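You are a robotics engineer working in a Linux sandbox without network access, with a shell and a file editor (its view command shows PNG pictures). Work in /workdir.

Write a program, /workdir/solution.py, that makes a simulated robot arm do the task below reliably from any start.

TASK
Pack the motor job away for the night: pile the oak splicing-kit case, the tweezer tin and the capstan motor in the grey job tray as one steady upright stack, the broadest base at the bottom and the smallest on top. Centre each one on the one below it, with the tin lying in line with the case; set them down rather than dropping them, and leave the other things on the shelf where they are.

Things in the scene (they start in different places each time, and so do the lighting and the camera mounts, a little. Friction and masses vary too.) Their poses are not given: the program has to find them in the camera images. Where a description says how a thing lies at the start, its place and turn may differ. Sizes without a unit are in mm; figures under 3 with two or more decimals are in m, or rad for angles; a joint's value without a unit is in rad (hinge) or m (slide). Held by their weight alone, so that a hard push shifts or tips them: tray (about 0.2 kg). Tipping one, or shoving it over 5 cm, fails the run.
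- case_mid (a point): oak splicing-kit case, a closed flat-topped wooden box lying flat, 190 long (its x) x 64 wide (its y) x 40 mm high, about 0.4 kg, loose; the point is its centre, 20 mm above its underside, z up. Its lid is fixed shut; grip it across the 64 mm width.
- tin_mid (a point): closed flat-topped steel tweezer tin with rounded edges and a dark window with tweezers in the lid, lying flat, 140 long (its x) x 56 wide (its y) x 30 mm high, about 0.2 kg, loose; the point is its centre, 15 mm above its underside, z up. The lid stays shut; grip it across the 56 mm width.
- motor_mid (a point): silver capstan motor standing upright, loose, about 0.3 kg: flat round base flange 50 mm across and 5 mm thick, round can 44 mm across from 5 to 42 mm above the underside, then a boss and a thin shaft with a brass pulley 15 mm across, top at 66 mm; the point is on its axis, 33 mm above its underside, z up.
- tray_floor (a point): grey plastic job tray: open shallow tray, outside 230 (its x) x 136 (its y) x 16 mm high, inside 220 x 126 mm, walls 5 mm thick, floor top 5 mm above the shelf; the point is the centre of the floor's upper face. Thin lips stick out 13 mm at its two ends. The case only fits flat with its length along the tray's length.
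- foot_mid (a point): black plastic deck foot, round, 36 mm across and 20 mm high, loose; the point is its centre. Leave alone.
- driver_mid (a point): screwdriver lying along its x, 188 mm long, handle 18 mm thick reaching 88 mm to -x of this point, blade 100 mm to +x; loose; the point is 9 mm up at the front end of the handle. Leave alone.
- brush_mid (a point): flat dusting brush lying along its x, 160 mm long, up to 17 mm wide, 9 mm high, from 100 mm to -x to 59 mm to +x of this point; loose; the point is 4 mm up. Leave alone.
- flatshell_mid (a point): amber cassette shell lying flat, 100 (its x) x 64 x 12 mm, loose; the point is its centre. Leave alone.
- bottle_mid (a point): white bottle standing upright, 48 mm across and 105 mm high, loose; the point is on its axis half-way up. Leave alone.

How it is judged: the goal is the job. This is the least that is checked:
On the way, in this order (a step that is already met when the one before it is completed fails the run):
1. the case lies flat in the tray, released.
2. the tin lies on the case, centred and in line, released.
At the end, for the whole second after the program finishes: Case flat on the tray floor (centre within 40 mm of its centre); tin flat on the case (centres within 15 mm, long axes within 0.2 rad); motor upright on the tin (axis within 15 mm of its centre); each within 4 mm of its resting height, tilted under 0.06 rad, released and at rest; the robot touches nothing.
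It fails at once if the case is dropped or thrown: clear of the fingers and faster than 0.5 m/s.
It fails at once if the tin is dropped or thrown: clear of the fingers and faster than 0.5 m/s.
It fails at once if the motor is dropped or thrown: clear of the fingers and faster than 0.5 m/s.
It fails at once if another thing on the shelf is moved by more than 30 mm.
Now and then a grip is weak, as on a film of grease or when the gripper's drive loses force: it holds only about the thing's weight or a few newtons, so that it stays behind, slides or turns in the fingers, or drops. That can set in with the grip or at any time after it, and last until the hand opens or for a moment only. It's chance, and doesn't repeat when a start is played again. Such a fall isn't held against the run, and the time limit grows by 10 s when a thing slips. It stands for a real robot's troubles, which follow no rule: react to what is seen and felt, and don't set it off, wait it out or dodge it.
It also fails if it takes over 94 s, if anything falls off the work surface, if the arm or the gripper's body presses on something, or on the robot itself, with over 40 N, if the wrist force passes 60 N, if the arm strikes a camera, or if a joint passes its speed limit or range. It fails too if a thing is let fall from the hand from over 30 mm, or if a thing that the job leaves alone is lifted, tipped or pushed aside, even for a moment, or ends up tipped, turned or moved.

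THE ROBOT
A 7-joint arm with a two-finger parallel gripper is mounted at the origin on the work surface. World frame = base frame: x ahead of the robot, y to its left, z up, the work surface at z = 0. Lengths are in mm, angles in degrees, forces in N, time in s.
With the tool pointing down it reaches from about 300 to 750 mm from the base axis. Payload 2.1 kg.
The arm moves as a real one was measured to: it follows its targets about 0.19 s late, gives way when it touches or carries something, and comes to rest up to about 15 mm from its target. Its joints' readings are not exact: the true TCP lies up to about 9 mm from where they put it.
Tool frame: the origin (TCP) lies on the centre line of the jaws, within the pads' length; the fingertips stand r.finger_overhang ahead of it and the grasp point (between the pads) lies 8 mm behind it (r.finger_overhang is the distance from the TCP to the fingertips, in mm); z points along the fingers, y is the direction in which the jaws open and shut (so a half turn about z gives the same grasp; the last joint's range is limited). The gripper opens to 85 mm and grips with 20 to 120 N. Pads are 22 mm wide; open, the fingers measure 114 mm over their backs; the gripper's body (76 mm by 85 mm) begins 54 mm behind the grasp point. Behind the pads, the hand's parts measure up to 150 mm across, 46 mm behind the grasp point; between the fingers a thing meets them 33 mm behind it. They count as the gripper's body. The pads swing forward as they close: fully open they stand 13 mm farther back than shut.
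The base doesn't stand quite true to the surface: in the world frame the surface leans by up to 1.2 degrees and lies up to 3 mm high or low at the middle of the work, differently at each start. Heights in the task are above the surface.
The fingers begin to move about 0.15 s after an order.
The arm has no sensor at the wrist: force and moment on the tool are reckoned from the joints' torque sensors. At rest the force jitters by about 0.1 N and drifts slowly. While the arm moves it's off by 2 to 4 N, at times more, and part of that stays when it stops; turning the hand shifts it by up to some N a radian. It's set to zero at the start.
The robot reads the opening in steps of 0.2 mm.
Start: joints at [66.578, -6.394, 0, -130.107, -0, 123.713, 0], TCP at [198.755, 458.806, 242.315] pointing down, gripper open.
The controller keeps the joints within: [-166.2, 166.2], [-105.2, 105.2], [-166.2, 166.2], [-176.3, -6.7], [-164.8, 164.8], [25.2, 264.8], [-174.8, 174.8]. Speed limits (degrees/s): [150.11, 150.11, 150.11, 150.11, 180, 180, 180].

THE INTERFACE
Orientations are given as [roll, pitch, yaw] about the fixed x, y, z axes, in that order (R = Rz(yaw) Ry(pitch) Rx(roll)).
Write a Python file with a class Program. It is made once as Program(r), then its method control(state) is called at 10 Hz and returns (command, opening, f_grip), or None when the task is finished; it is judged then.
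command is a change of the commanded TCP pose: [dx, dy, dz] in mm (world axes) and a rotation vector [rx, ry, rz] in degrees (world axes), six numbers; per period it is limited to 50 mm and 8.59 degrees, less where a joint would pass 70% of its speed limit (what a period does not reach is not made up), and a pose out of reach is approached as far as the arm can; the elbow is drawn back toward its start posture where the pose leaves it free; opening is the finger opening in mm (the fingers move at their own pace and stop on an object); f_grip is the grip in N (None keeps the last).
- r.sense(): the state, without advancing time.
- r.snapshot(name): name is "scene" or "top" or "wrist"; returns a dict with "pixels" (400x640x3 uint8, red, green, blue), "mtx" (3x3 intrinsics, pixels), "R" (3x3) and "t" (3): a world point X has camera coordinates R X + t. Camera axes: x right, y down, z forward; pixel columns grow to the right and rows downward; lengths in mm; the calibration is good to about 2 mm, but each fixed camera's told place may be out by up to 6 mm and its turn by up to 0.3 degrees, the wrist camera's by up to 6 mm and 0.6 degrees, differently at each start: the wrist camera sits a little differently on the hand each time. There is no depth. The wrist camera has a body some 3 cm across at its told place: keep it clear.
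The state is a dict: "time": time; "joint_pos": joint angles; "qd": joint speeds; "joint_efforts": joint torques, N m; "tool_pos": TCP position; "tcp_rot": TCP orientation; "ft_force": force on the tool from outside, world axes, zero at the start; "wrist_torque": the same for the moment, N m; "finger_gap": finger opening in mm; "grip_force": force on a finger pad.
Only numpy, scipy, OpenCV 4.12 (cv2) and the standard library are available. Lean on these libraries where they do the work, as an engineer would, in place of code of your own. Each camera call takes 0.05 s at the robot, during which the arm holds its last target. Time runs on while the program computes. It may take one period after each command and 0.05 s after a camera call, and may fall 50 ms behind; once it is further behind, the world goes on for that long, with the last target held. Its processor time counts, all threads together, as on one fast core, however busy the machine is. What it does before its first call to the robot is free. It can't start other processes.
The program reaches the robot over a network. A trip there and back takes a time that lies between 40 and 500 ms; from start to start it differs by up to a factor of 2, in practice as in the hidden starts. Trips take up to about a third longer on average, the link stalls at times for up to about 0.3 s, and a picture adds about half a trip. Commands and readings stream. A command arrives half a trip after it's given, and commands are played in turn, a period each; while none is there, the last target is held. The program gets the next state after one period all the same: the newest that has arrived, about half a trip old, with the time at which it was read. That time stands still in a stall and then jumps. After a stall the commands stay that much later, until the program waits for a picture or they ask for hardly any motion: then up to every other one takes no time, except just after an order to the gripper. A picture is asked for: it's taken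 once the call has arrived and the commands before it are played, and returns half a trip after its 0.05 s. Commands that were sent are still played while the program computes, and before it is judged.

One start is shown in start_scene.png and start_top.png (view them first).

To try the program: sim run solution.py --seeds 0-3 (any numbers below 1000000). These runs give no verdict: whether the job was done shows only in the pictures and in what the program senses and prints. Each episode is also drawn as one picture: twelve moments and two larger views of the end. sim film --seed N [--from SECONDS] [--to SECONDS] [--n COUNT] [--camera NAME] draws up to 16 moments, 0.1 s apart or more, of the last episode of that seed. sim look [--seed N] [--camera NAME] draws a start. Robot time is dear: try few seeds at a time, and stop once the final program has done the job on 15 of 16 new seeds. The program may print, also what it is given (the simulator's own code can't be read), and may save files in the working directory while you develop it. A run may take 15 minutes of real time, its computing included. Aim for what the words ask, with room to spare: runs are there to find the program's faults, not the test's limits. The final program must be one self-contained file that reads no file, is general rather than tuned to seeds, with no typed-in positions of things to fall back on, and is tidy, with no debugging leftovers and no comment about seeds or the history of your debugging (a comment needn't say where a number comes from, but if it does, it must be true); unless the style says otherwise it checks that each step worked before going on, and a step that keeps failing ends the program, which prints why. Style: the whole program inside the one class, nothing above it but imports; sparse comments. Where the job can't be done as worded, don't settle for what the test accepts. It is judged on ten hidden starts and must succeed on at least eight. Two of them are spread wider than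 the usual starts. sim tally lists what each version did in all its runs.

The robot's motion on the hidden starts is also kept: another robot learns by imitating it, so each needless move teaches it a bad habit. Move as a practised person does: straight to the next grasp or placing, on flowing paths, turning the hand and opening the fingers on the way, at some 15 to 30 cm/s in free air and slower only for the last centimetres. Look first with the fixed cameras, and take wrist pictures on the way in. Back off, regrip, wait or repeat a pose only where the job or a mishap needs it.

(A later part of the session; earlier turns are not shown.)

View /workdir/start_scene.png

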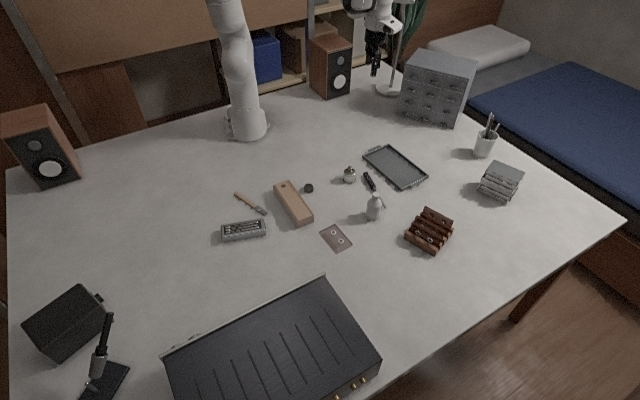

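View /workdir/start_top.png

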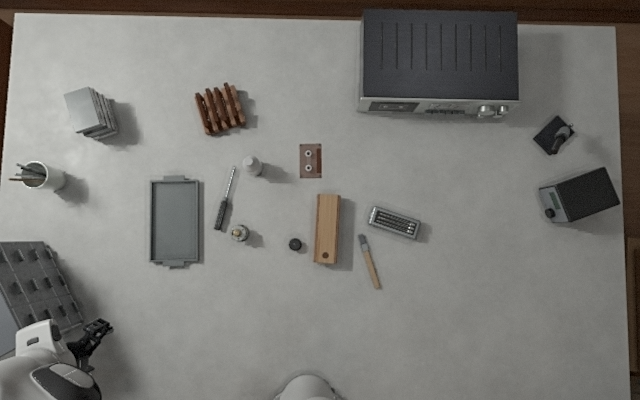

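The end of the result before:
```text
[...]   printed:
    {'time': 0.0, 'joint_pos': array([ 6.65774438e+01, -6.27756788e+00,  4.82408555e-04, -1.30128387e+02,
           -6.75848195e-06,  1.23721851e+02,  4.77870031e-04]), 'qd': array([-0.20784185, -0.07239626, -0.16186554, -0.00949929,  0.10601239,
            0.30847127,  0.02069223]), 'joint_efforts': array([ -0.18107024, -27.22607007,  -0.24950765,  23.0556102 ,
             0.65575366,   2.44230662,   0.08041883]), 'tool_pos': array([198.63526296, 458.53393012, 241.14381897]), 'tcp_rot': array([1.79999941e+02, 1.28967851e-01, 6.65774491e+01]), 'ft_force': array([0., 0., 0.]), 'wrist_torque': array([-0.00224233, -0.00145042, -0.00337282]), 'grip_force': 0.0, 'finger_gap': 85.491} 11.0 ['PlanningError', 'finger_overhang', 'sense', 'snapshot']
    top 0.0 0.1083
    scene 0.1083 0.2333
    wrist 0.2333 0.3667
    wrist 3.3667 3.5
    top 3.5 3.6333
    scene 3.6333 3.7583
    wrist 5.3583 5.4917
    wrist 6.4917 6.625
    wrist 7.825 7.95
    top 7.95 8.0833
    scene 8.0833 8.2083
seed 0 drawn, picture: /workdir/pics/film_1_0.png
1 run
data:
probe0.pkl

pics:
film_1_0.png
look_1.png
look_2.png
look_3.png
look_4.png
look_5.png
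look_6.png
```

```bash
cd /workdir; python3 -c "
import cv2,numpy as np,pickle
from scipy.spatial.transform import Rotation as Ro
np.set_printoptions(precision=2,suppress=True,linewidth=170)
log,pics=pickle.load(open('data/probe0.pkl','rb'))
for n,p,a,b in pics:
  C=-p['R'].T@p['t']; print(n,list(p),p['mtx'].ravel(),C)
  if n=='wrist':
    Rt=Ro.from_euler('xyz',b['tcp_rot'],degrees=True).as_matrix(); print('  ',Rt.T@(C-b['tool_pos']),(Rt.T@p['R'].T).ravel())
  else: print(p['R'].ravel())
for s,p,y in log: print('%.2f'%s['time'],p,s['tool_pos'],'%.1f'%y,s['tcp_rot'],s['ft_force'],s['finger_gap'],s['grip_force'])
im=[pics[i][1]['pixels'][...,::-1] for i in (2,3,7,8,9,10)]
cv2.imwrite('m.png',np.vstack([np.hstack(im[i:i+2]) for i in (0,2,4)]))"
```

View /workdir/m.png

```text
top ['pixels', 'mtx', 'R', 't'] [422.13   0.   318.22   0.   422.13 200.79   0.     0.     1.  ] [ 457.81  -24.59 1201.89]
[-0.01 -1.   -0.01 -1.    0.01 -0.1   0.1   0.01 -1.  ]
scene ['pixels', 'mtx', 'R', 't'] [370.17   0.   317.58   0.   370.17 203.18   0.     0.     1.  ] [1265.2  -441.25  956.49]
[ 0.52  0.86  0.01  0.63 -0.37 -0.68 -0.58  0.36 -0.73]
wrist ['pixels', 'mtx', 'R', 't'] [417.49   0.   327.53   0.   417.49 199.93   0.     0.     1.  ] [189.9  386.68 373.14]
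   [ -69.7    20.54 -131.84] [-0.    0.96  0.27 -1.   -0.   -0.   -0.   -0.27  0.96]
wrist ['pixels', 'mtx', 'R', 't'] [417.49   0.   327.53   0.   417.49 199.93   0.     0.     1.  ] [329.35 127.72 378.52]
   [ -69.65   20.65 -131.77] [-0.    0.96  0.27 -1.   -0.   -0.   -0.   -0.27  0.96]
top ['pixels', 'mtx', 'R', 't'] [422.13   0.   318.22   0.   422.13 200.79   0.     0.     1.  ] [ 457.81  -24.59 1201.89]
[-0.01 -1.   -0.01 -1.    0.01 -0.1   0.1   0.01 -1.  ]
scene ['pixels', 'mtx', 'R', 't'] [370.17   0.   317.58   0.   370.17 203.18   0.     0.     1.  ] [1265.2  -441.25  956.49]
[ 0.52  0.86  0.01  0.63 -0.37 -0.68 -0.58  0.36 -0.73]
wrist ['pixels', 'mtx', 'R', 't'] [417.49   0.   327.53   0.   417.49 199.93   0.     0.     1.  ] [401.18 -41.87 312.25]
   [ -72.21   19.48 -132.94] [-0.01  0.96  0.27 -1.   -0.01 -0.   -0.   -0.27  0.96]
wrist ['pixels', 'mtx', 'R', 't'] [417.49   0.   327.53   0.   417.49 199.93   0.     0.     1.  ] [404.79 -43.63 311.58]
   [ -69.69   20.59 -131.8 ] [-0.    0.96  0.27 -1.   -0.   -0.   -0.   -0.27  0.96]
wrist ['pixels', 'mtx', 'R', 't'] [417.49   0.   327.53   0.   417.49 199.93   0.     0.     1.  ] [404.89 -43.14 311.98]
   [ -69.69   20.57 -131.83] [-0.    0.96  0.27 -1.   -0.   -0.   -0.   -0.27  0.96]
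top ['pixels', 'mtx', 'R', 't'] [422.13   0.   318.22   0.   422.13 200.79   0.     0.     1.  ] [ 457.81  -24.59 1201.89]
[-0.01 -1.   -0.01 -1.    0.01 -0.1   0.1   0.01 -1.  ]
scene ['pixels', 'mtx', 'R', 't'] [370.17   0.   317.58   0.   370.17 203.18   0.     0.     1.  ] [1265.2  -441.25  956.49]
[ 0.52  0.86  0.01  0.63 -0.37 -0.68 -0.58  0.36 -0.73]
0.00 None [198.64 458.53 241.14] 0.0 [180.     0.13  66.58] [0. 0. 0.] 85.491 0.0
0.47 [198.87 458.18 241.15] [198.64 458.53 241.14] 66.5 [180.     0.13  66.58] [-0.1  -0.15 -0.07] 85.491 0.0
0.57 [200.36 455.89 241.22] [198.64 458.53 241.14] 66.0 [180.     0.13  66.58] [-0.08 -0.23 -0.13] 85.491 0.0
0.67 [203.99 450.32 241.38] [198.64 458.52 241.13] 64.8 [-180.      0.13   66.58] [-0.13 -0.13 -0.03] 85.077 0.0
0.77 [210.3  440.66 241.66] [199.15 458.   240.83] 62.7 [-179.99    0.17   66.46] [-0.67  0.65  0.11] 85.077 0.0
0.87 [219.48 426.6  242.06] [201.79 455.6  239.62] 59.7 [-179.97    0.32   65.69] [-0.84  0.47  0.27] 85.077 0.0
0.97 [231.47 408.22 242.59] [207.59 449.87 237.7 ] 55.7 [-179.93    0.59   64.02] [-0.88  1.59 -1.07] 85.077 0.0
1.07 [245.99 385.98 243.23] [216.72 439.59 236.29] 50.9 [-179.86    0.83   61.41] [-0.78  1.03 -0.44] 85.077 0.0
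1.17 [262.56 360.59 243.96] [228.94 424.53 236.04] 45.4 [-179.74    0.98   57.83] [-0.88  1.55 -0.34] 85.077 0.0
1.27 [280.57 333.   244.75] [244.18 404.77 236.87] 39.5 [-179.66    1.01   53.42] [-0.25  1.08 -0.01] 85.077 0.0
1.37 [299.32 304.27 245.57] [261.94 380.73 238.3 ] 33.3 [-179.67    0.93   48.29] [ 0.18  1.72 -1.4 ] 85.077 0.0
1.47 [318.07 275.53 246.4 ] [281.08 353.45 239.86] 27.1 [-179.7     0.78   42.62] [ 0.73  0.52 -0.43] 85.077 0.0
1.57 [336.08 247.94 247.19] [300.66 324.14 241.31] 21.1 [-179.68    0.58   36.62] [ 0.56  0.25 -0.9 ] 85.077 0.0
1.67 [352.65 222.56 247.92] [319.82 294.16 242.54] 15.7 [-179.62    0.38   30.52] [ 1.12  0.4  -0.83] 85.077 0.0
1.77 [367.16 200.32 248.56] [337.87 264.89 243.59] 10.9 [-179.53    0.2    24.55] [ 2.41 -0.98 -1.35] 85.077 0.0
1.87 [379.16 181.94 249.08] [354.29 237.59 244.48] 6.9 [-179.43    0.06   18.95] [ 2.22 -0.72 -1.37] 85.077 0.0
1.97 [388.34 167.87 249.49] [368.7  213.34 245.19] 3.9 [-179.34   -0.03   13.92] [ 3.19 -1.57 -0.61] 85.077 0.0
2.07 [394.64 158.21 249.76] [379.95 192.64 245.08] 1.8 [-179.29   -0.      9.64] [ 2.5  -3.03 -1.78] 85.077 0.0
2.17 [398.28 152.64 249.92] [387.83 176.16 244.8 ] 0.6 [-179.23    0.06    6.22] [ 3.36 -2.34 -0.62] 85.077 0.0
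2.27 [399.77 150.36 249.99] [392.99 164.35 244.73] 0.1 [-179.19    0.09    3.71] [ 1.98 -2.98 -0.27] 85.077 0.0
2.37 [400. 150. 250.] [396.23 156.84 244.92] -0.0 [-179.18    0.08    2.08] [ 2.88 -3.69 -1.91] 85.077 0.0
2.47 [400. 150. 250.] [398.13 152.72 245.22] -0.0 [-179.17    0.05    1.18] [ 3.07 -2.58 -0.51] 85.077 0.0
2.57 [400. 150. 250.] [398.97 150.91 245.41] -0.0 [-179.19    0.02    0.79] [ 3.6  -2.93 -0.61] 85.077 0.0
2.67 [400. 150. 250.] [399.17 150.5  245.62] -0.0 [-179.28   -0.05    0.68] [ 3.6  -2.67 -0.81] 85.077 0.0
2.77 [400. 150. 250.] [399.2  150.58 245.89] -0.0 [-179.42   -0.13    0.68] [ 3.42 -2.66 -1.1 ] 85.077 0.0
2.87 [400. 150. 250.] [399.28 150.53 246.18] -0.0 [-179.55   -0.22    0.7 ] [ 3.06 -3.07 -0.85] 85.077 0.0
2.97 [400. 150. 250.] [399.45 150.22 246.43] -0.0 [-179.68   -0.31    0.69] [ 3.65 -2.58 -0.6 ] 85.077 0.0
3.07 [400. 150. 250.] [399.67 149.77 246.67] -0.0 [-179.8    -0.38    0.65] [ 4.4  -2.44 -1.21] 85.077 0.0
3.17 [400. 150. 250.] [399.89 149.32 246.89] -0.0 [-179.92   -0.46    0.61] [ 4.15 -2.84 -1.47] 85.077 0.0
3.27 [400. 150. 250.] [400.08 148.9  247.09] -0.0 [179.96  -0.53   0.58] [ 3.84 -2.86 -0.61] 85.077 0.0
3.37 [400. 150. 250.] [400.25 148.58 247.29] -0.0 [179.86  -0.59   0.54] [ 3.25 -3.14 -0.67] 85.077 0.0
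3.86 [400.18 149.53 249.84] [400.32 148.31 247.39] -0.1 [179.73  -0.64   0.35] [ 2.69 -2.72 -0.77] 85.077 0.0
3.96 [401.28 146.63 248.88] [400.32 148.29 247.37] -0.5 [179.74  -0.64   0.33] [ 2.61 -2.63 -0.76] 85.077 0.0
4.06 [403.9  139.76 246.59] [400.44 147.89 247.31] -1.5 [179.73  -0.63   0.23] [ 2.46 -1.72 -0.55] 85.077 0.0
4.16 [408.28 128.26 242.75] [401.11 145.8  246.92] -3.1 [179.69  -0.58  -0.09] [ 2.87 -1.41 -0.25] 85.077 0.0
4.26 [414.4 112.2 237.4] [402.71 140.66 245.83] -5.4 [179.61  -0.46  -0.81] [ 3.95 -2.78 -0.43] 85.077 0.0
4.36 [422.02  92.21 230.74] [405.25 131.78 243.76] -8.3 [179.47  -0.21  -2.04] [ 2.29 -2.49 -1.29] 85.077 0.0
4.46 [430.72  69.35 223.12] [408.97 118.51 240.36] -11.5 [179.32   0.15  -3.89] [ 3.42 -2.4   0.51] 85.077 0.0
4.56 [440.  45. 215.] [415.43 100.97 235.53] -15.0 [179.39   0.32  -6.43] [ 2.93 -1.96 -0.84] 85.077 0.0
4.66 [449.28  20.65 206.88] [423.45  79.51 228.83] -18.5 [179.57   0.38  -9.52] [ 2.84 -2.7  -0.37] 85.077 0.0
4.76 [457.98  -2.21 199.26] [431.45  55.41 220.34] -21.7 [179.72   0.39 -12.9 ] [ 3.99 -3.79 -1.27] 85.077 0.0
4.86 [465.6 -22.2 192.6] [438.79  30.4  211.08] -24.6 [179.76   0.39 -16.3 ] [ 2.84 -4.74 -1.07] 85.077 0.0
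4.96 [471.72 -38.26 187.25] [446.05   6.11 202.66] -26.9 [179.65   0.34 -19.47] [ 2.15 -4.6  -1.01] 85.077 0.0
5.06 [476.1  -49.76 183.41] [453.12 -15.49 195.51] -28.5 [179.53   0.3  -22.36] [ 3.81 -5.44 -0.67] 85.077 0.0
5.16 [478.72 -56.63 181.12] [459.53 -33.07 189.51] -29.5 [179.45   0.31 -24.84] [ 1.83 -5.57 -0.37] 85.077 0.0
5.26 [479.82 -59.53 180.16] [464.85 -46.19 184.65] -29.9 [179.37   0.36 -26.74] [ 3.15 -6.19 -0.05] 85.077 0.0
5.36 [480. -60. 180.] [468.8  -54.84 181.05] -30.0 [179.27   0.43 -28.02] [ 2.91 -5.09 -0.03] 85.077 0.0
5.59 [480. -60. 180.] [472.83 -62.15 177.88] -30.0 [179.17   0.55 -29.14] [ 2.57 -5.37 -0.72] 85.077 0.0
5.69 [480. -60. 180.] [473.34 -61.92 178.11] -30.0 [179.2    0.52 -29.15] [ 2.51 -5.7  -0.84] 85.077 0.0
5.79 [480. -60. 180.] [473.65 -61.25 178.36] -30.0 [179.22   0.5  -29.12] [ 2.96 -5.31 -0.76] 85.077 0.0
5.89 [480. -60. 180.] [473.76 -60.83 178.47] -30.0 [179.23   0.49 -29.11] [ 3.1  -5.19 -0.88] 85.077 0.0
5.99 [480. -60. 180.] [473.8  -60.76 178.56] -30.0 [179.23   0.47 -29.13] [ 3.06 -5.25 -0.89] 85.077 0.0
6.09 [480. -60. 180.] [473.81 -60.84 178.65] -30.0 [179.22   0.46 -29.17] [ 3.05 -5.06 -1.28] 85.077 0.0
6.19 [480. -60. 180.] [473.82 -60.94 178.73] -30.0 [179.22   0.45 -29.21] [ 3.16 -5.16 -1.17] 85.077 0.0
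6.29 [480. -60. 180.] [473.84 -60.98 178.8 ] -30.0 [179.22   0.44 -29.24] [ 3.26 -5.15 -1.27] 85.077 0.0
6.39 [480. -60. 180.] [473.86 -60.97 178.87] -30.0 [179.22   0.43 -29.27] [ 3.4  -5.14 -1.19] 85.077 0.0
6.49 [480. -60. 180.] [473.88 -60.95 178.94] -30.0 [179.21   0.42 -29.29] [ 3.27 -5.05 -1.04] 85.077 0.0
6.72 [480. -60. 180.] [473.91 -60.97 179.06] -30.0 [179.2    0.41 -29.34] [ 3.27 -4.81 -1.1 ] 85.077 0.0
6.83 [480. -60. 180.] [473.92 -61.02 179.08] -30.0 [179.2    0.4  -29.36] [ 3.   -4.78 -1.12] 85.077 0.0
6.92 [480. -60. 180.] [473.93 -60.96 179.11] -30.0 [179.2    0.4  -29.37] [ 2.91 -4.6  -1.04] 72.864 0.0
7.03 [480. -60. 180.] [473.94 -60.91 179.15] -30.0 [179.2    0.39 -29.39] [ 2.8  -4.83 -1.33] 58.580999999999996 0.0
7.12 [480. -60. 180.] [473.97 -60.89 179.21] -30.0 [179.2    0.39 -29.4 ] [ 2.66 -4.68 -1.02] 43.46999999999999 0.0
7.22 [480. -60. 180.] [473.98 -60.88 179.25] -30.0 [179.2    0.38 -29.42] [ 2.81 -4.54 -1.1 ] 27.738 0.0
7.33 [480. -60. 180.] [473.99 -60.9  179.29] -30.0 [179.19   0.37 -29.45] [ 2.93 -4.75 -1.28] 11.799 0.0
7.42 [480. -60. 180.] [473.99 -60.91 179.32] -30.0 [179.19   0.37 -29.47] [ 2.91 -4.83 -1.35] 0.207 0.0
7.53 [480. -60. 180.] [474.   -60.9  179.35] -30.0 [179.19   0.36 -29.48] [ 3.19 -4.82 -1.25] 0.0 0.0
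7.62 [480. -60. 180.] [474.01 -60.9  179.39] -30.0 [179.18   0.36 -29.5 ] [ 3.28 -4.67 -1.41] 0.0 0.0
7.72 [480. -60. 180.] [474.02 -60.89 179.42] -30.0 [179.18   0.35 -29.52] [ 3.33 -4.62 -1.39] 0.0 0.0
7.83 [480. -60. 180.] [474.03 -60.89 179.44] -30.0 [179.18   0.35 -29.53] [ 3.4  -4.58 -1.39] 0.0 0.0
8.31 [480. -60. 180.] [474.01 -60.97 179.43] -30.0 [179.16   0.34 -29.58] [ 3.47 -4.56 -1.08] 0.0 0.0
8.41 [480. -60. 180.] [474.02 -60.94 179.43] -30.0 [179.16   0.34 -29.58] [ 3.42 -4.59 -1.09] 0.0 0.0
8.51 [480. -60. 180.] [474.02 -60.88 179.43] -30.0 [179.16   0.34 -29.58] [ 3.59 -4.5  -1.06] 13.248 0.0
8.61 [480. -60. 180.] [474.03 -60.85 179.43] -30.0 [179.16   0.34 -29.59] [ 3.53 -4.64 -1.05] 28.358999999999998 0.0
8.71 [480. -60. 180.] [474.02 -60.85 179.42] -30.0 [179.16   0.34 -29.6 ] [ 3.51 -4.66 -1.06] 43.263 0.0
8.81 [480. -60. 180.] [474.02 -60.87 179.42] -30.0 [179.15   0.34 -29.62] [ 3.53 -4.64 -1.05] 57.96 0.0
8.91 [480. -60. 180.] [474.02 -60.87 179.42] -30.0 [179.15   0.34 -29.63] [ 3.54 -4.63 -1.1 ] 72.243 0.0
9.01 [480. -60. 180.] [474.02 -60.87 179.43] -30.0 [179.15   0.34 -29.64] [ 3.39 -4.72 -0.87] 84.45599999999999 0.0
9.11 [480. -60. 180.] [474.02 -60.87 179.43] -30.0 [179.14   0.34 -29.66] [ 3.25 -4.86 -1.14] 85.077 0.0
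9.21 [480. -60. 180.] [474.02 -60.87 179.43] -30.0 [179.14   0.34 -29.67] [ 3.26 -4.86 -0.96] 85.077 0.0
9.31 [480. -60. 180.] [474.02 -60.86 179.43] -30.0 [179.14   0.34 -29.68] [ 3.26 -4.88 -0.92] 85.077 0.0
9.41 [480. -60. 180.] [474.02 -60.87 179.44] -30.0 [179.14   0.33 -29.69] [ 3.28 -4.77 -0.93] 85.077 0.0
```

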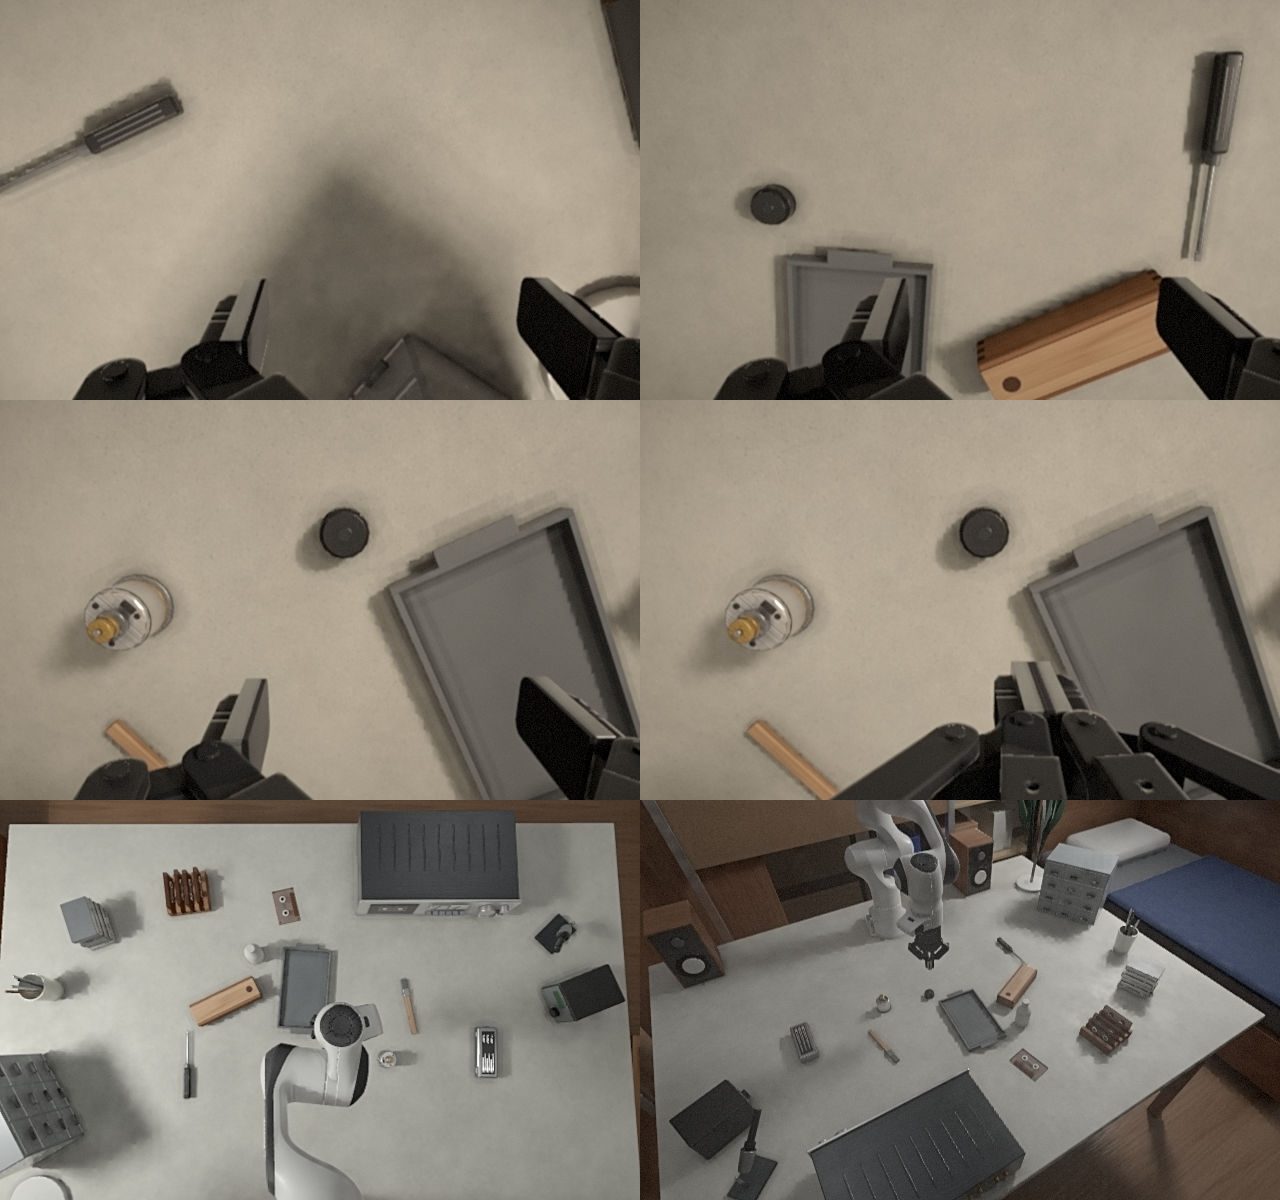

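```bash
cd /workdir; cat > grab.py <<'E'
import pickle, glob
class Program:
    def __init__(s,r):
        d={n:r.snapshot(n) for n in('top','scene','wrist')}; d['st']=r.sense()
        pickle.dump(d,open('data/g%02d.pkl'%len(glob.glob('data/g*')),'wb')); print(d['st']['time'])
    def control(s,st): return None
E
time (for s in $(seq 0 23); do sim run grab.py --seeds $s | grep -A1 printed | tail -1; done); ls data
python3 -c "
import cv2,numpy as np,pickle
im=[pickle.load(open('data/g%02d.pkl'%i,'rb'))['top']['pixels'][60:330,110:540,::-1] for i in range(24)]
cv2.imwrite('m.png',np.vstack([np.hstack(im[i:i+4]) for i in range(0,24,4)]))"
```

View /workdir/m.png

```text
    0.3667
    0.3167
    0.3167
    0.3667
    0.4333
    0.375
    0.3333
    0.4
    0.3417
    0.3917
    0.3583
    0.35
    0.3167
    0.3833
    0.3417
    0.3333
    0.3333
    0.3667
    0.325
    0.3167
    0.3833
    0.3417
    0.375
    0.3167
g00.pkl
g01.pkl
g02.pkl
g03.pkl
g04.pkl
g05.pkl
g06.pkl
g07.pkl
g08.pkl
g09.pkl
g10.pkl
g11.pkl
g12.pkl
g13.pkl
g14.pkl
g15.pkl
g16.pkl
g17.pkl
g18.pkl
g19.pkl
g20.pkl
g21.pkl
g22.pkl
g23.pkl
probe0.pkl

real	3m39.548s
user	0m1.530s
sys	0m0.511s
```

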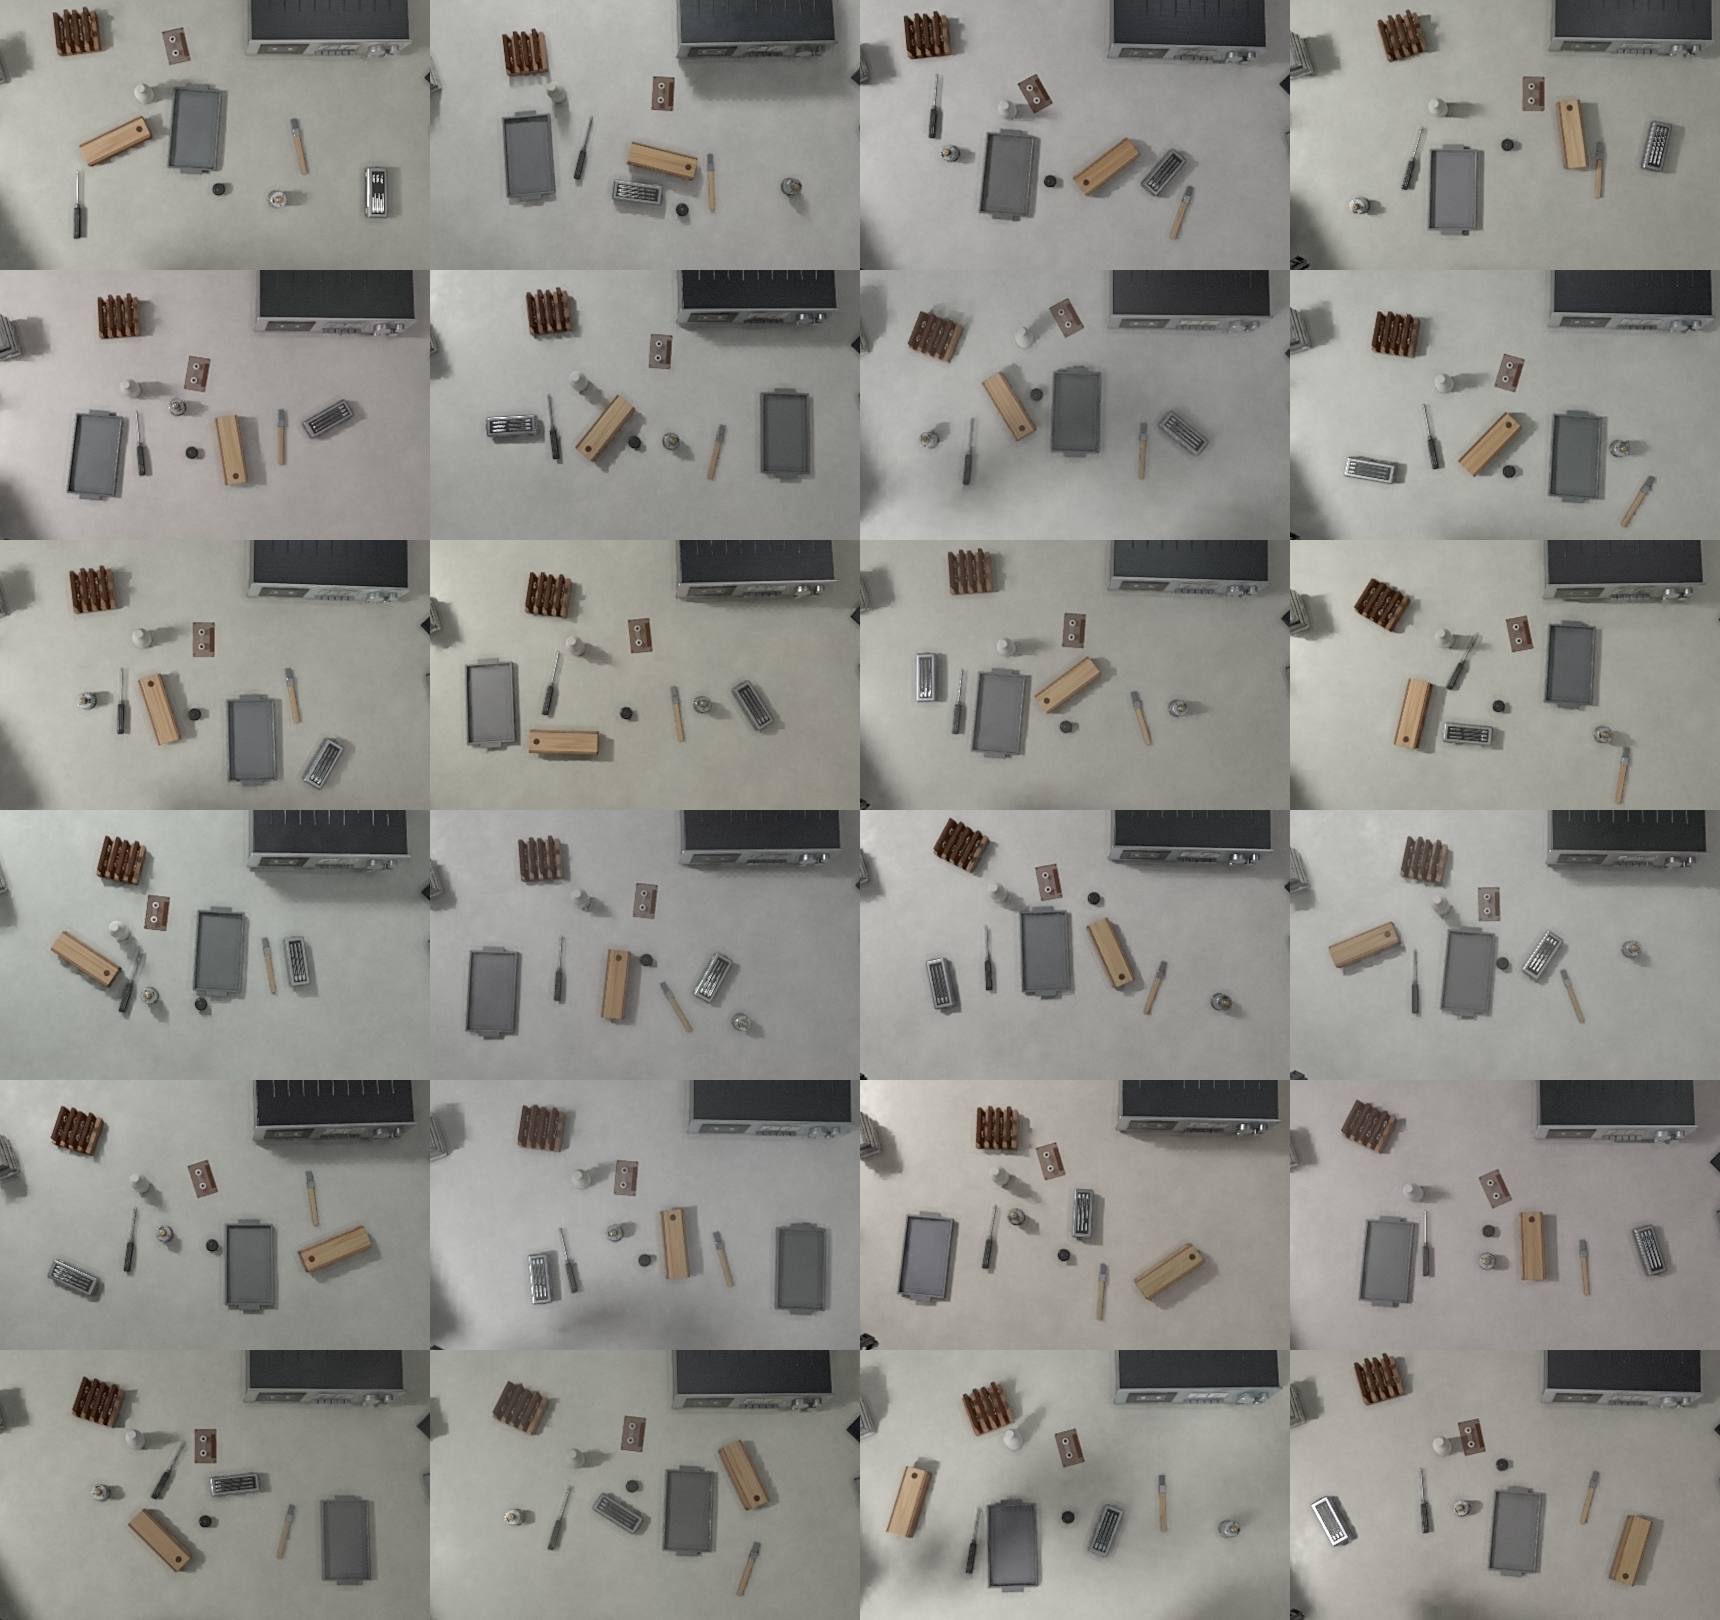

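```bash
cd /workdir; cat > u.py <<'E'
import cv2,numpy as np,pickle
np.set_printoptions(precision=2,suppress=True,linewidth=170)
def G(i): return pickle.load(open('/workdir/data/g%02d.pkl'%i,'rb'))
def ortho(p,z,s=1.,x1=800,y1=500,w=1000,h=520):
    A=np.array([[0,-s,x1],[-s,0,y1],[0,0,z],[0,0,1.]])
    H=p['mtx']@np.c_[p['R'],p['t']]@A
    return cv2.warpPerspective(p['pixels'],H,(int(w/s),int(h/s)),flags=cv2.WARP_INVERSE_MAP|cv2.INTER_CUBIC)
def grid(im,n):
    im=list(im)
    while len(im)%n: im.append(im[0]*0)
    return np.vstack([np.hstack(im[i:i+n]) for i in range(0,len(im),n)])
E
python3 -c "
from u import *
im=[]
for i in (0,5,6,22): im+=[ortho(G(i)['top'],30)[...,::-1],ortho(G(i)['scene'],30)[...,::-1]]
cv2.imwrite('m.png',grid(im,2))"
```

View /workdir/m.png

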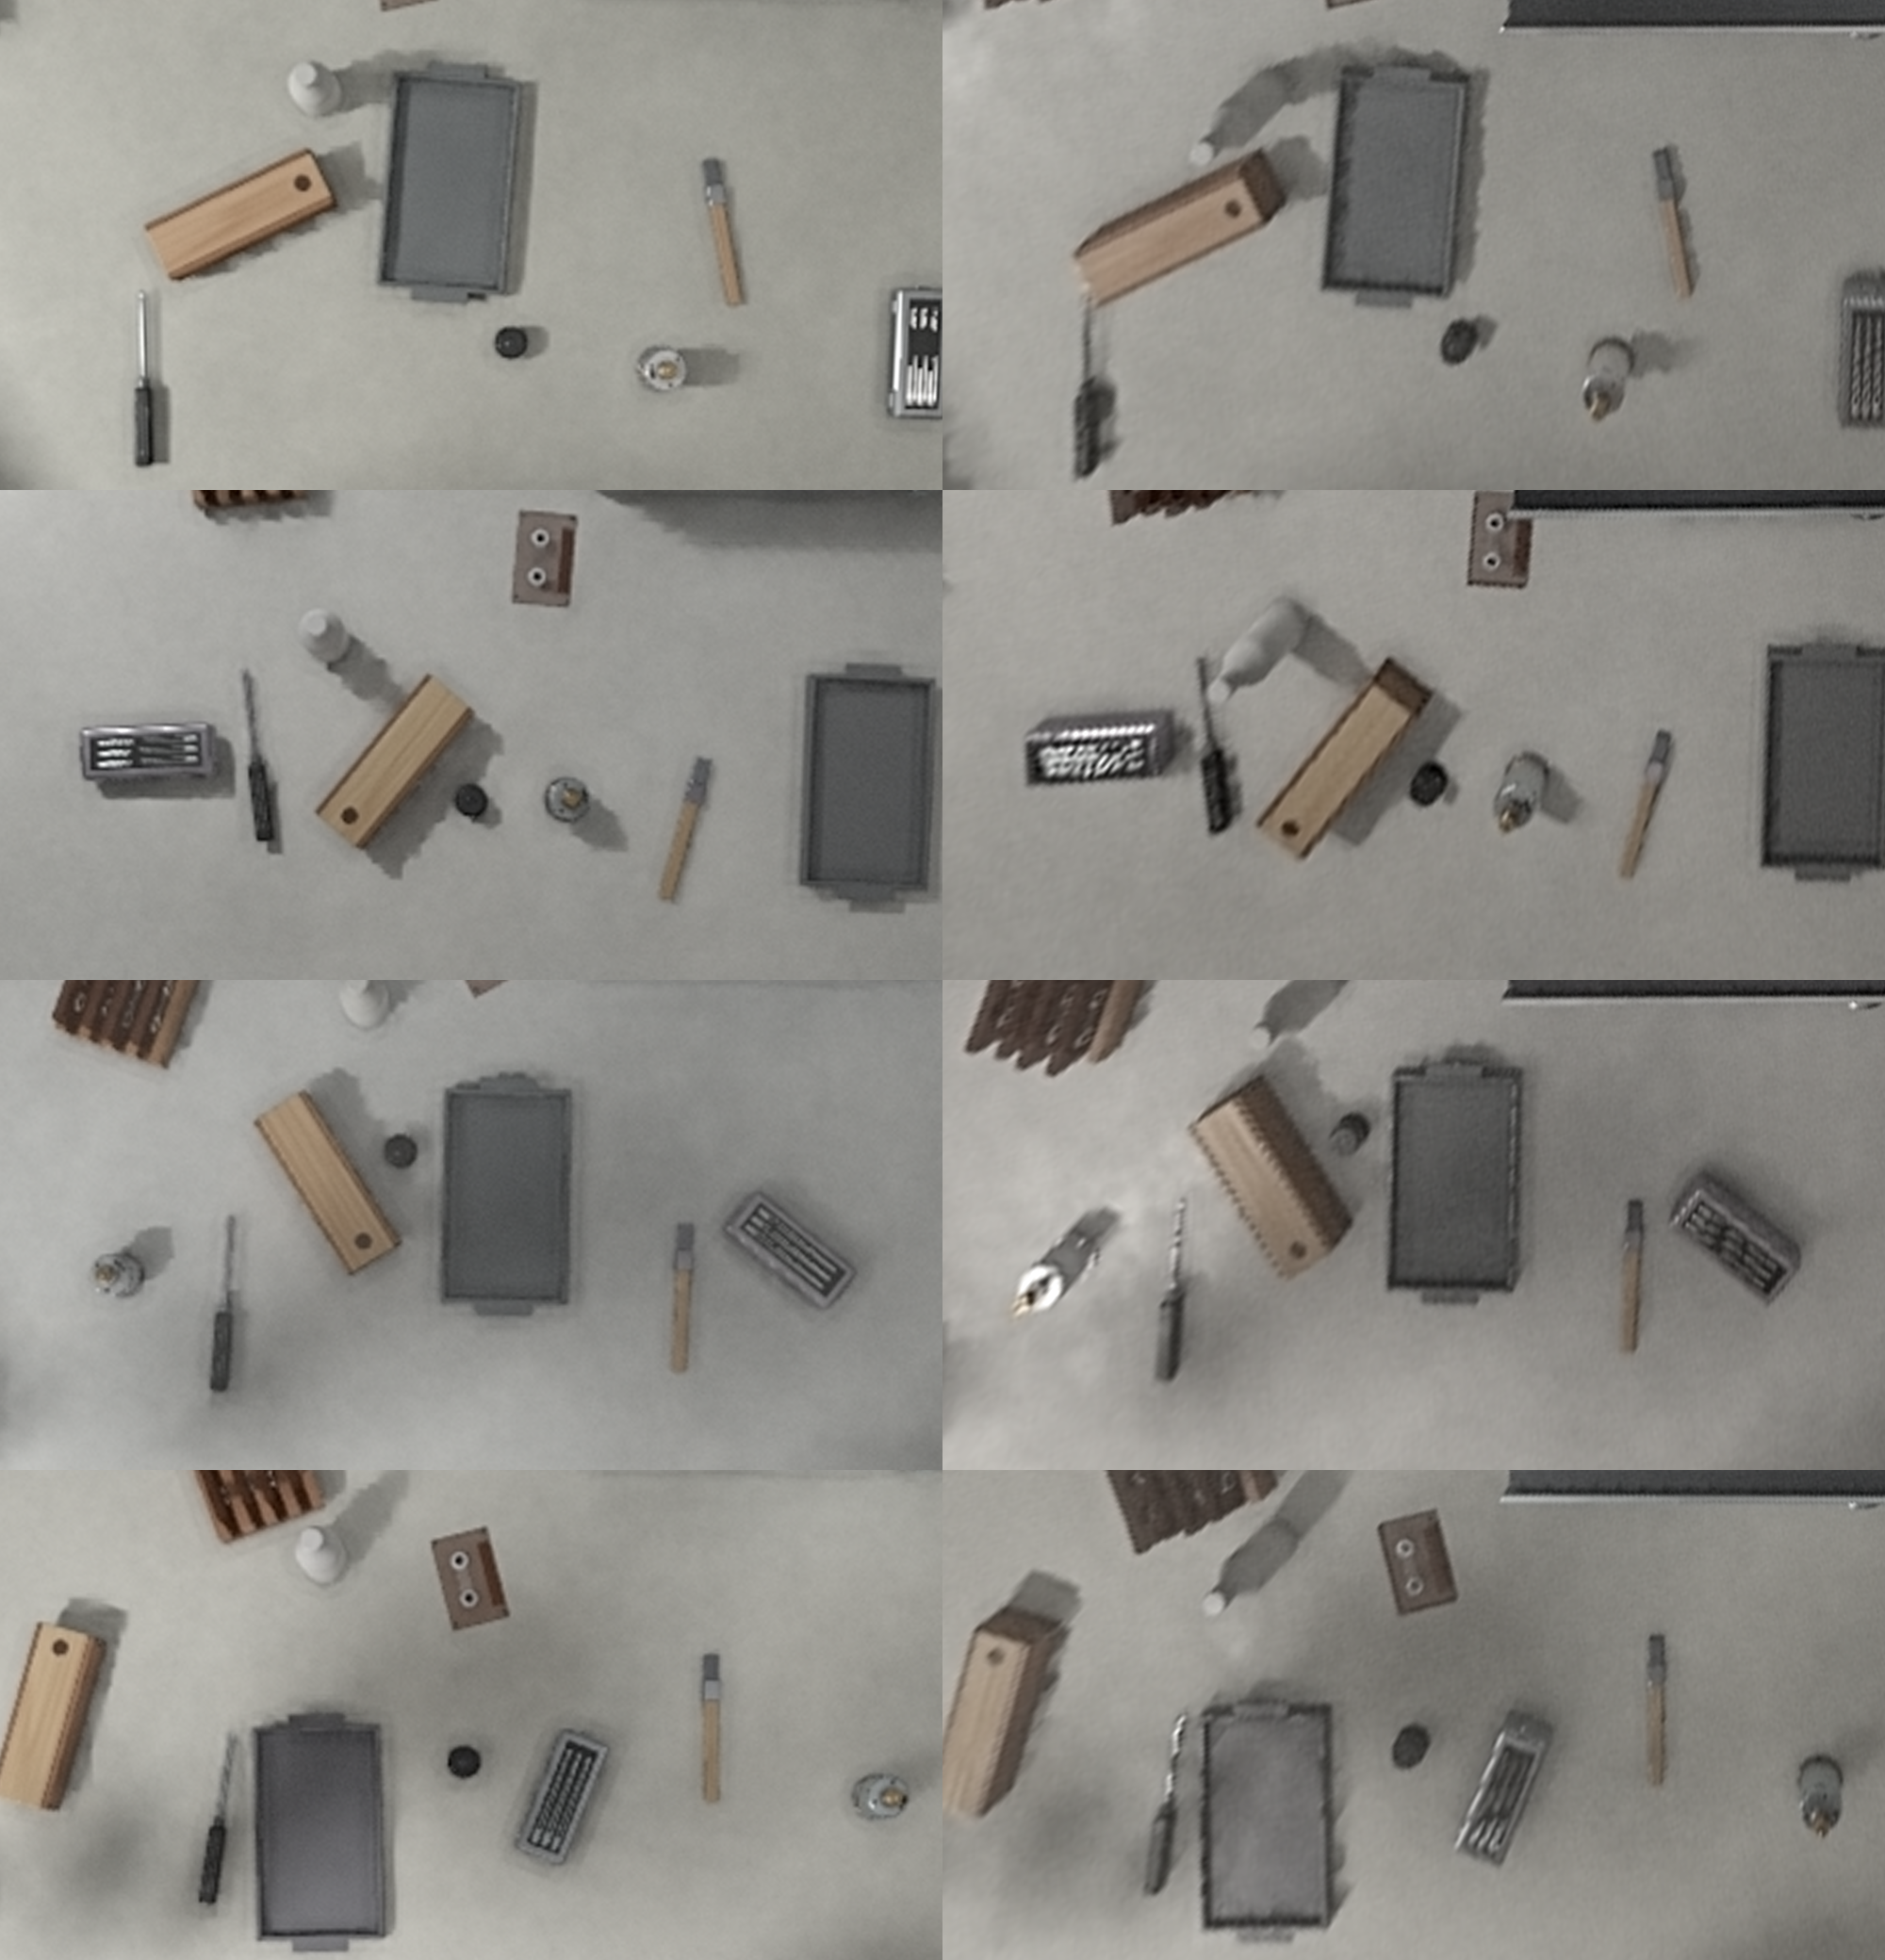

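```bash
cd /workdir; python3 -c "
from u import *
from scipy.spatial.transform import Rotation as Ro
im=[]
for i in range(24):
  d=G(i);p=d['wrist'];b=d['st']
  Rt=Ro.from_euler('xyz',b['tcp_rot'],degrees=True).as_matrix();C=-p['R'].T@p['t']
  print(Rt.T@(C-b['tool_pos']),Ro.from_matrix(Rt.T@p['R'].T).as_euler('xyz',degrees=True),p['mtx'][[0,0,1],[0,2,2]],b['finger_gap'])
  im.append((255*(p['pixels'][240:,150:,::-1]/255)**.6).astype('u1'))
cv2.imwrite('m.png',grid(im,4))
p=pickle.load(open('data/probe0.pkl','rb'))[1]
cv2.imwrite('m2.png',grid([cv2.resize((255*(p[i][1]['pixels'][230:,60:,::-1]/255)**.5).astype('u1'),None,fx=3,fy=3,interpolation=cv2.INTER_CUBIC) for i in (2,8)],1))
"
```

View /workdir/m.png

View /workdir/m2.png

```text
[ -69.7    20.54 -131.84] [-15.89   0.04 -90.04] [417.49 327.53 199.93] 85.491
[ -69.7    20.55 -131.84] [-15.89   0.04 -90.04] [417.49 327.53 199.93] 85.491
[ -69.7    20.55 -131.84] [-15.89   0.04 -90.04] [417.49 327.53 199.93] 85.491
[ -69.7    20.55 -131.84] [-15.89   0.04 -90.04] [417.49 327.53 199.93] 85.491
[ -69.7    20.54 -131.84] [-15.89   0.04 -90.04] [417.49 327.53 199.93] 85.491
[ -69.7    20.55 -131.84] [-15.89   0.04 -90.04] [417.49 327.53 199.93] 85.491
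[ -69.7    20.54 -131.84] [-15.89   0.04 -90.04] [417.49 327.53 199.93] 85.491
[ -69.7    20.54 -131.84] [-15.89   0.04 -90.04] [417.49 327.53 199.93] 85.491
[ -69.7    20.54 -131.84] [-15.89   0.04 -90.04] [417.49 327.53 199.93] 85.491
[ -69.7    20.54 -131.84] [-15.89   0.04 -90.04] [417.49 327.53 199.93] 85.491
[ -69.7    20.55 -131.84] [-15.89   0.04 -90.04] [417.49 327.53 199.93] 85.491
[ -69.7    20.54 -131.84] [-15.89   0.04 -90.04] [417.49 327.53 199.93] 85.491
[ -69.7    20.55 -131.84] [-15.89   0.04 -90.04] [417.49 327.53 199.93] 85.491
[ -69.7    20.55 -131.83] [-15.89   0.04 -90.04] [417.49 327.53 199.93] 85.491
[ -69.7    20.55 -131.83] [-15.89   0.04 -90.04] [417.49 327.53 199.93] 85.491
[ -69.7    20.54 -131.84] [-15.89   0.04 -90.04] [417.49 327.53 199.93] 85.491
[ -69.7    20.54 -131.84] [-15.89   0.04 -90.04] [417.49 327.53 199.93] 85.491
[ -69.7    20.55 -131.84] [-15.89   0.04 -90.04] [417.49 327.53 199.93] 85.491
[ -69.7    20.55 -131.84] [-15.89   0.04 -90.04] [417.49 327.53 199.93] 85.491
[ -69.7    20.55 -131.83] [-15.89   0.04 -90.04] [417.49 327.53 199.93] 85.491
[ -69.7    20.54 -131.84] [-15.89   0.04 -90.04] [417.49 327.53 199.93] 85.491
[ -69.7    20.54 -131.84] [-15.89   0.04 -90.04] [417.49 327.53 199.93] 85.491
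[ -69.7    20.54 -131.83] [-15.89   0.04 -90.04] [417.49 327.53 199.93] 85.491
[ -69.7    20.55 -131.84] [-15.89   0.04 -90.04] [417.49 327.53 199.93] 85.491
```

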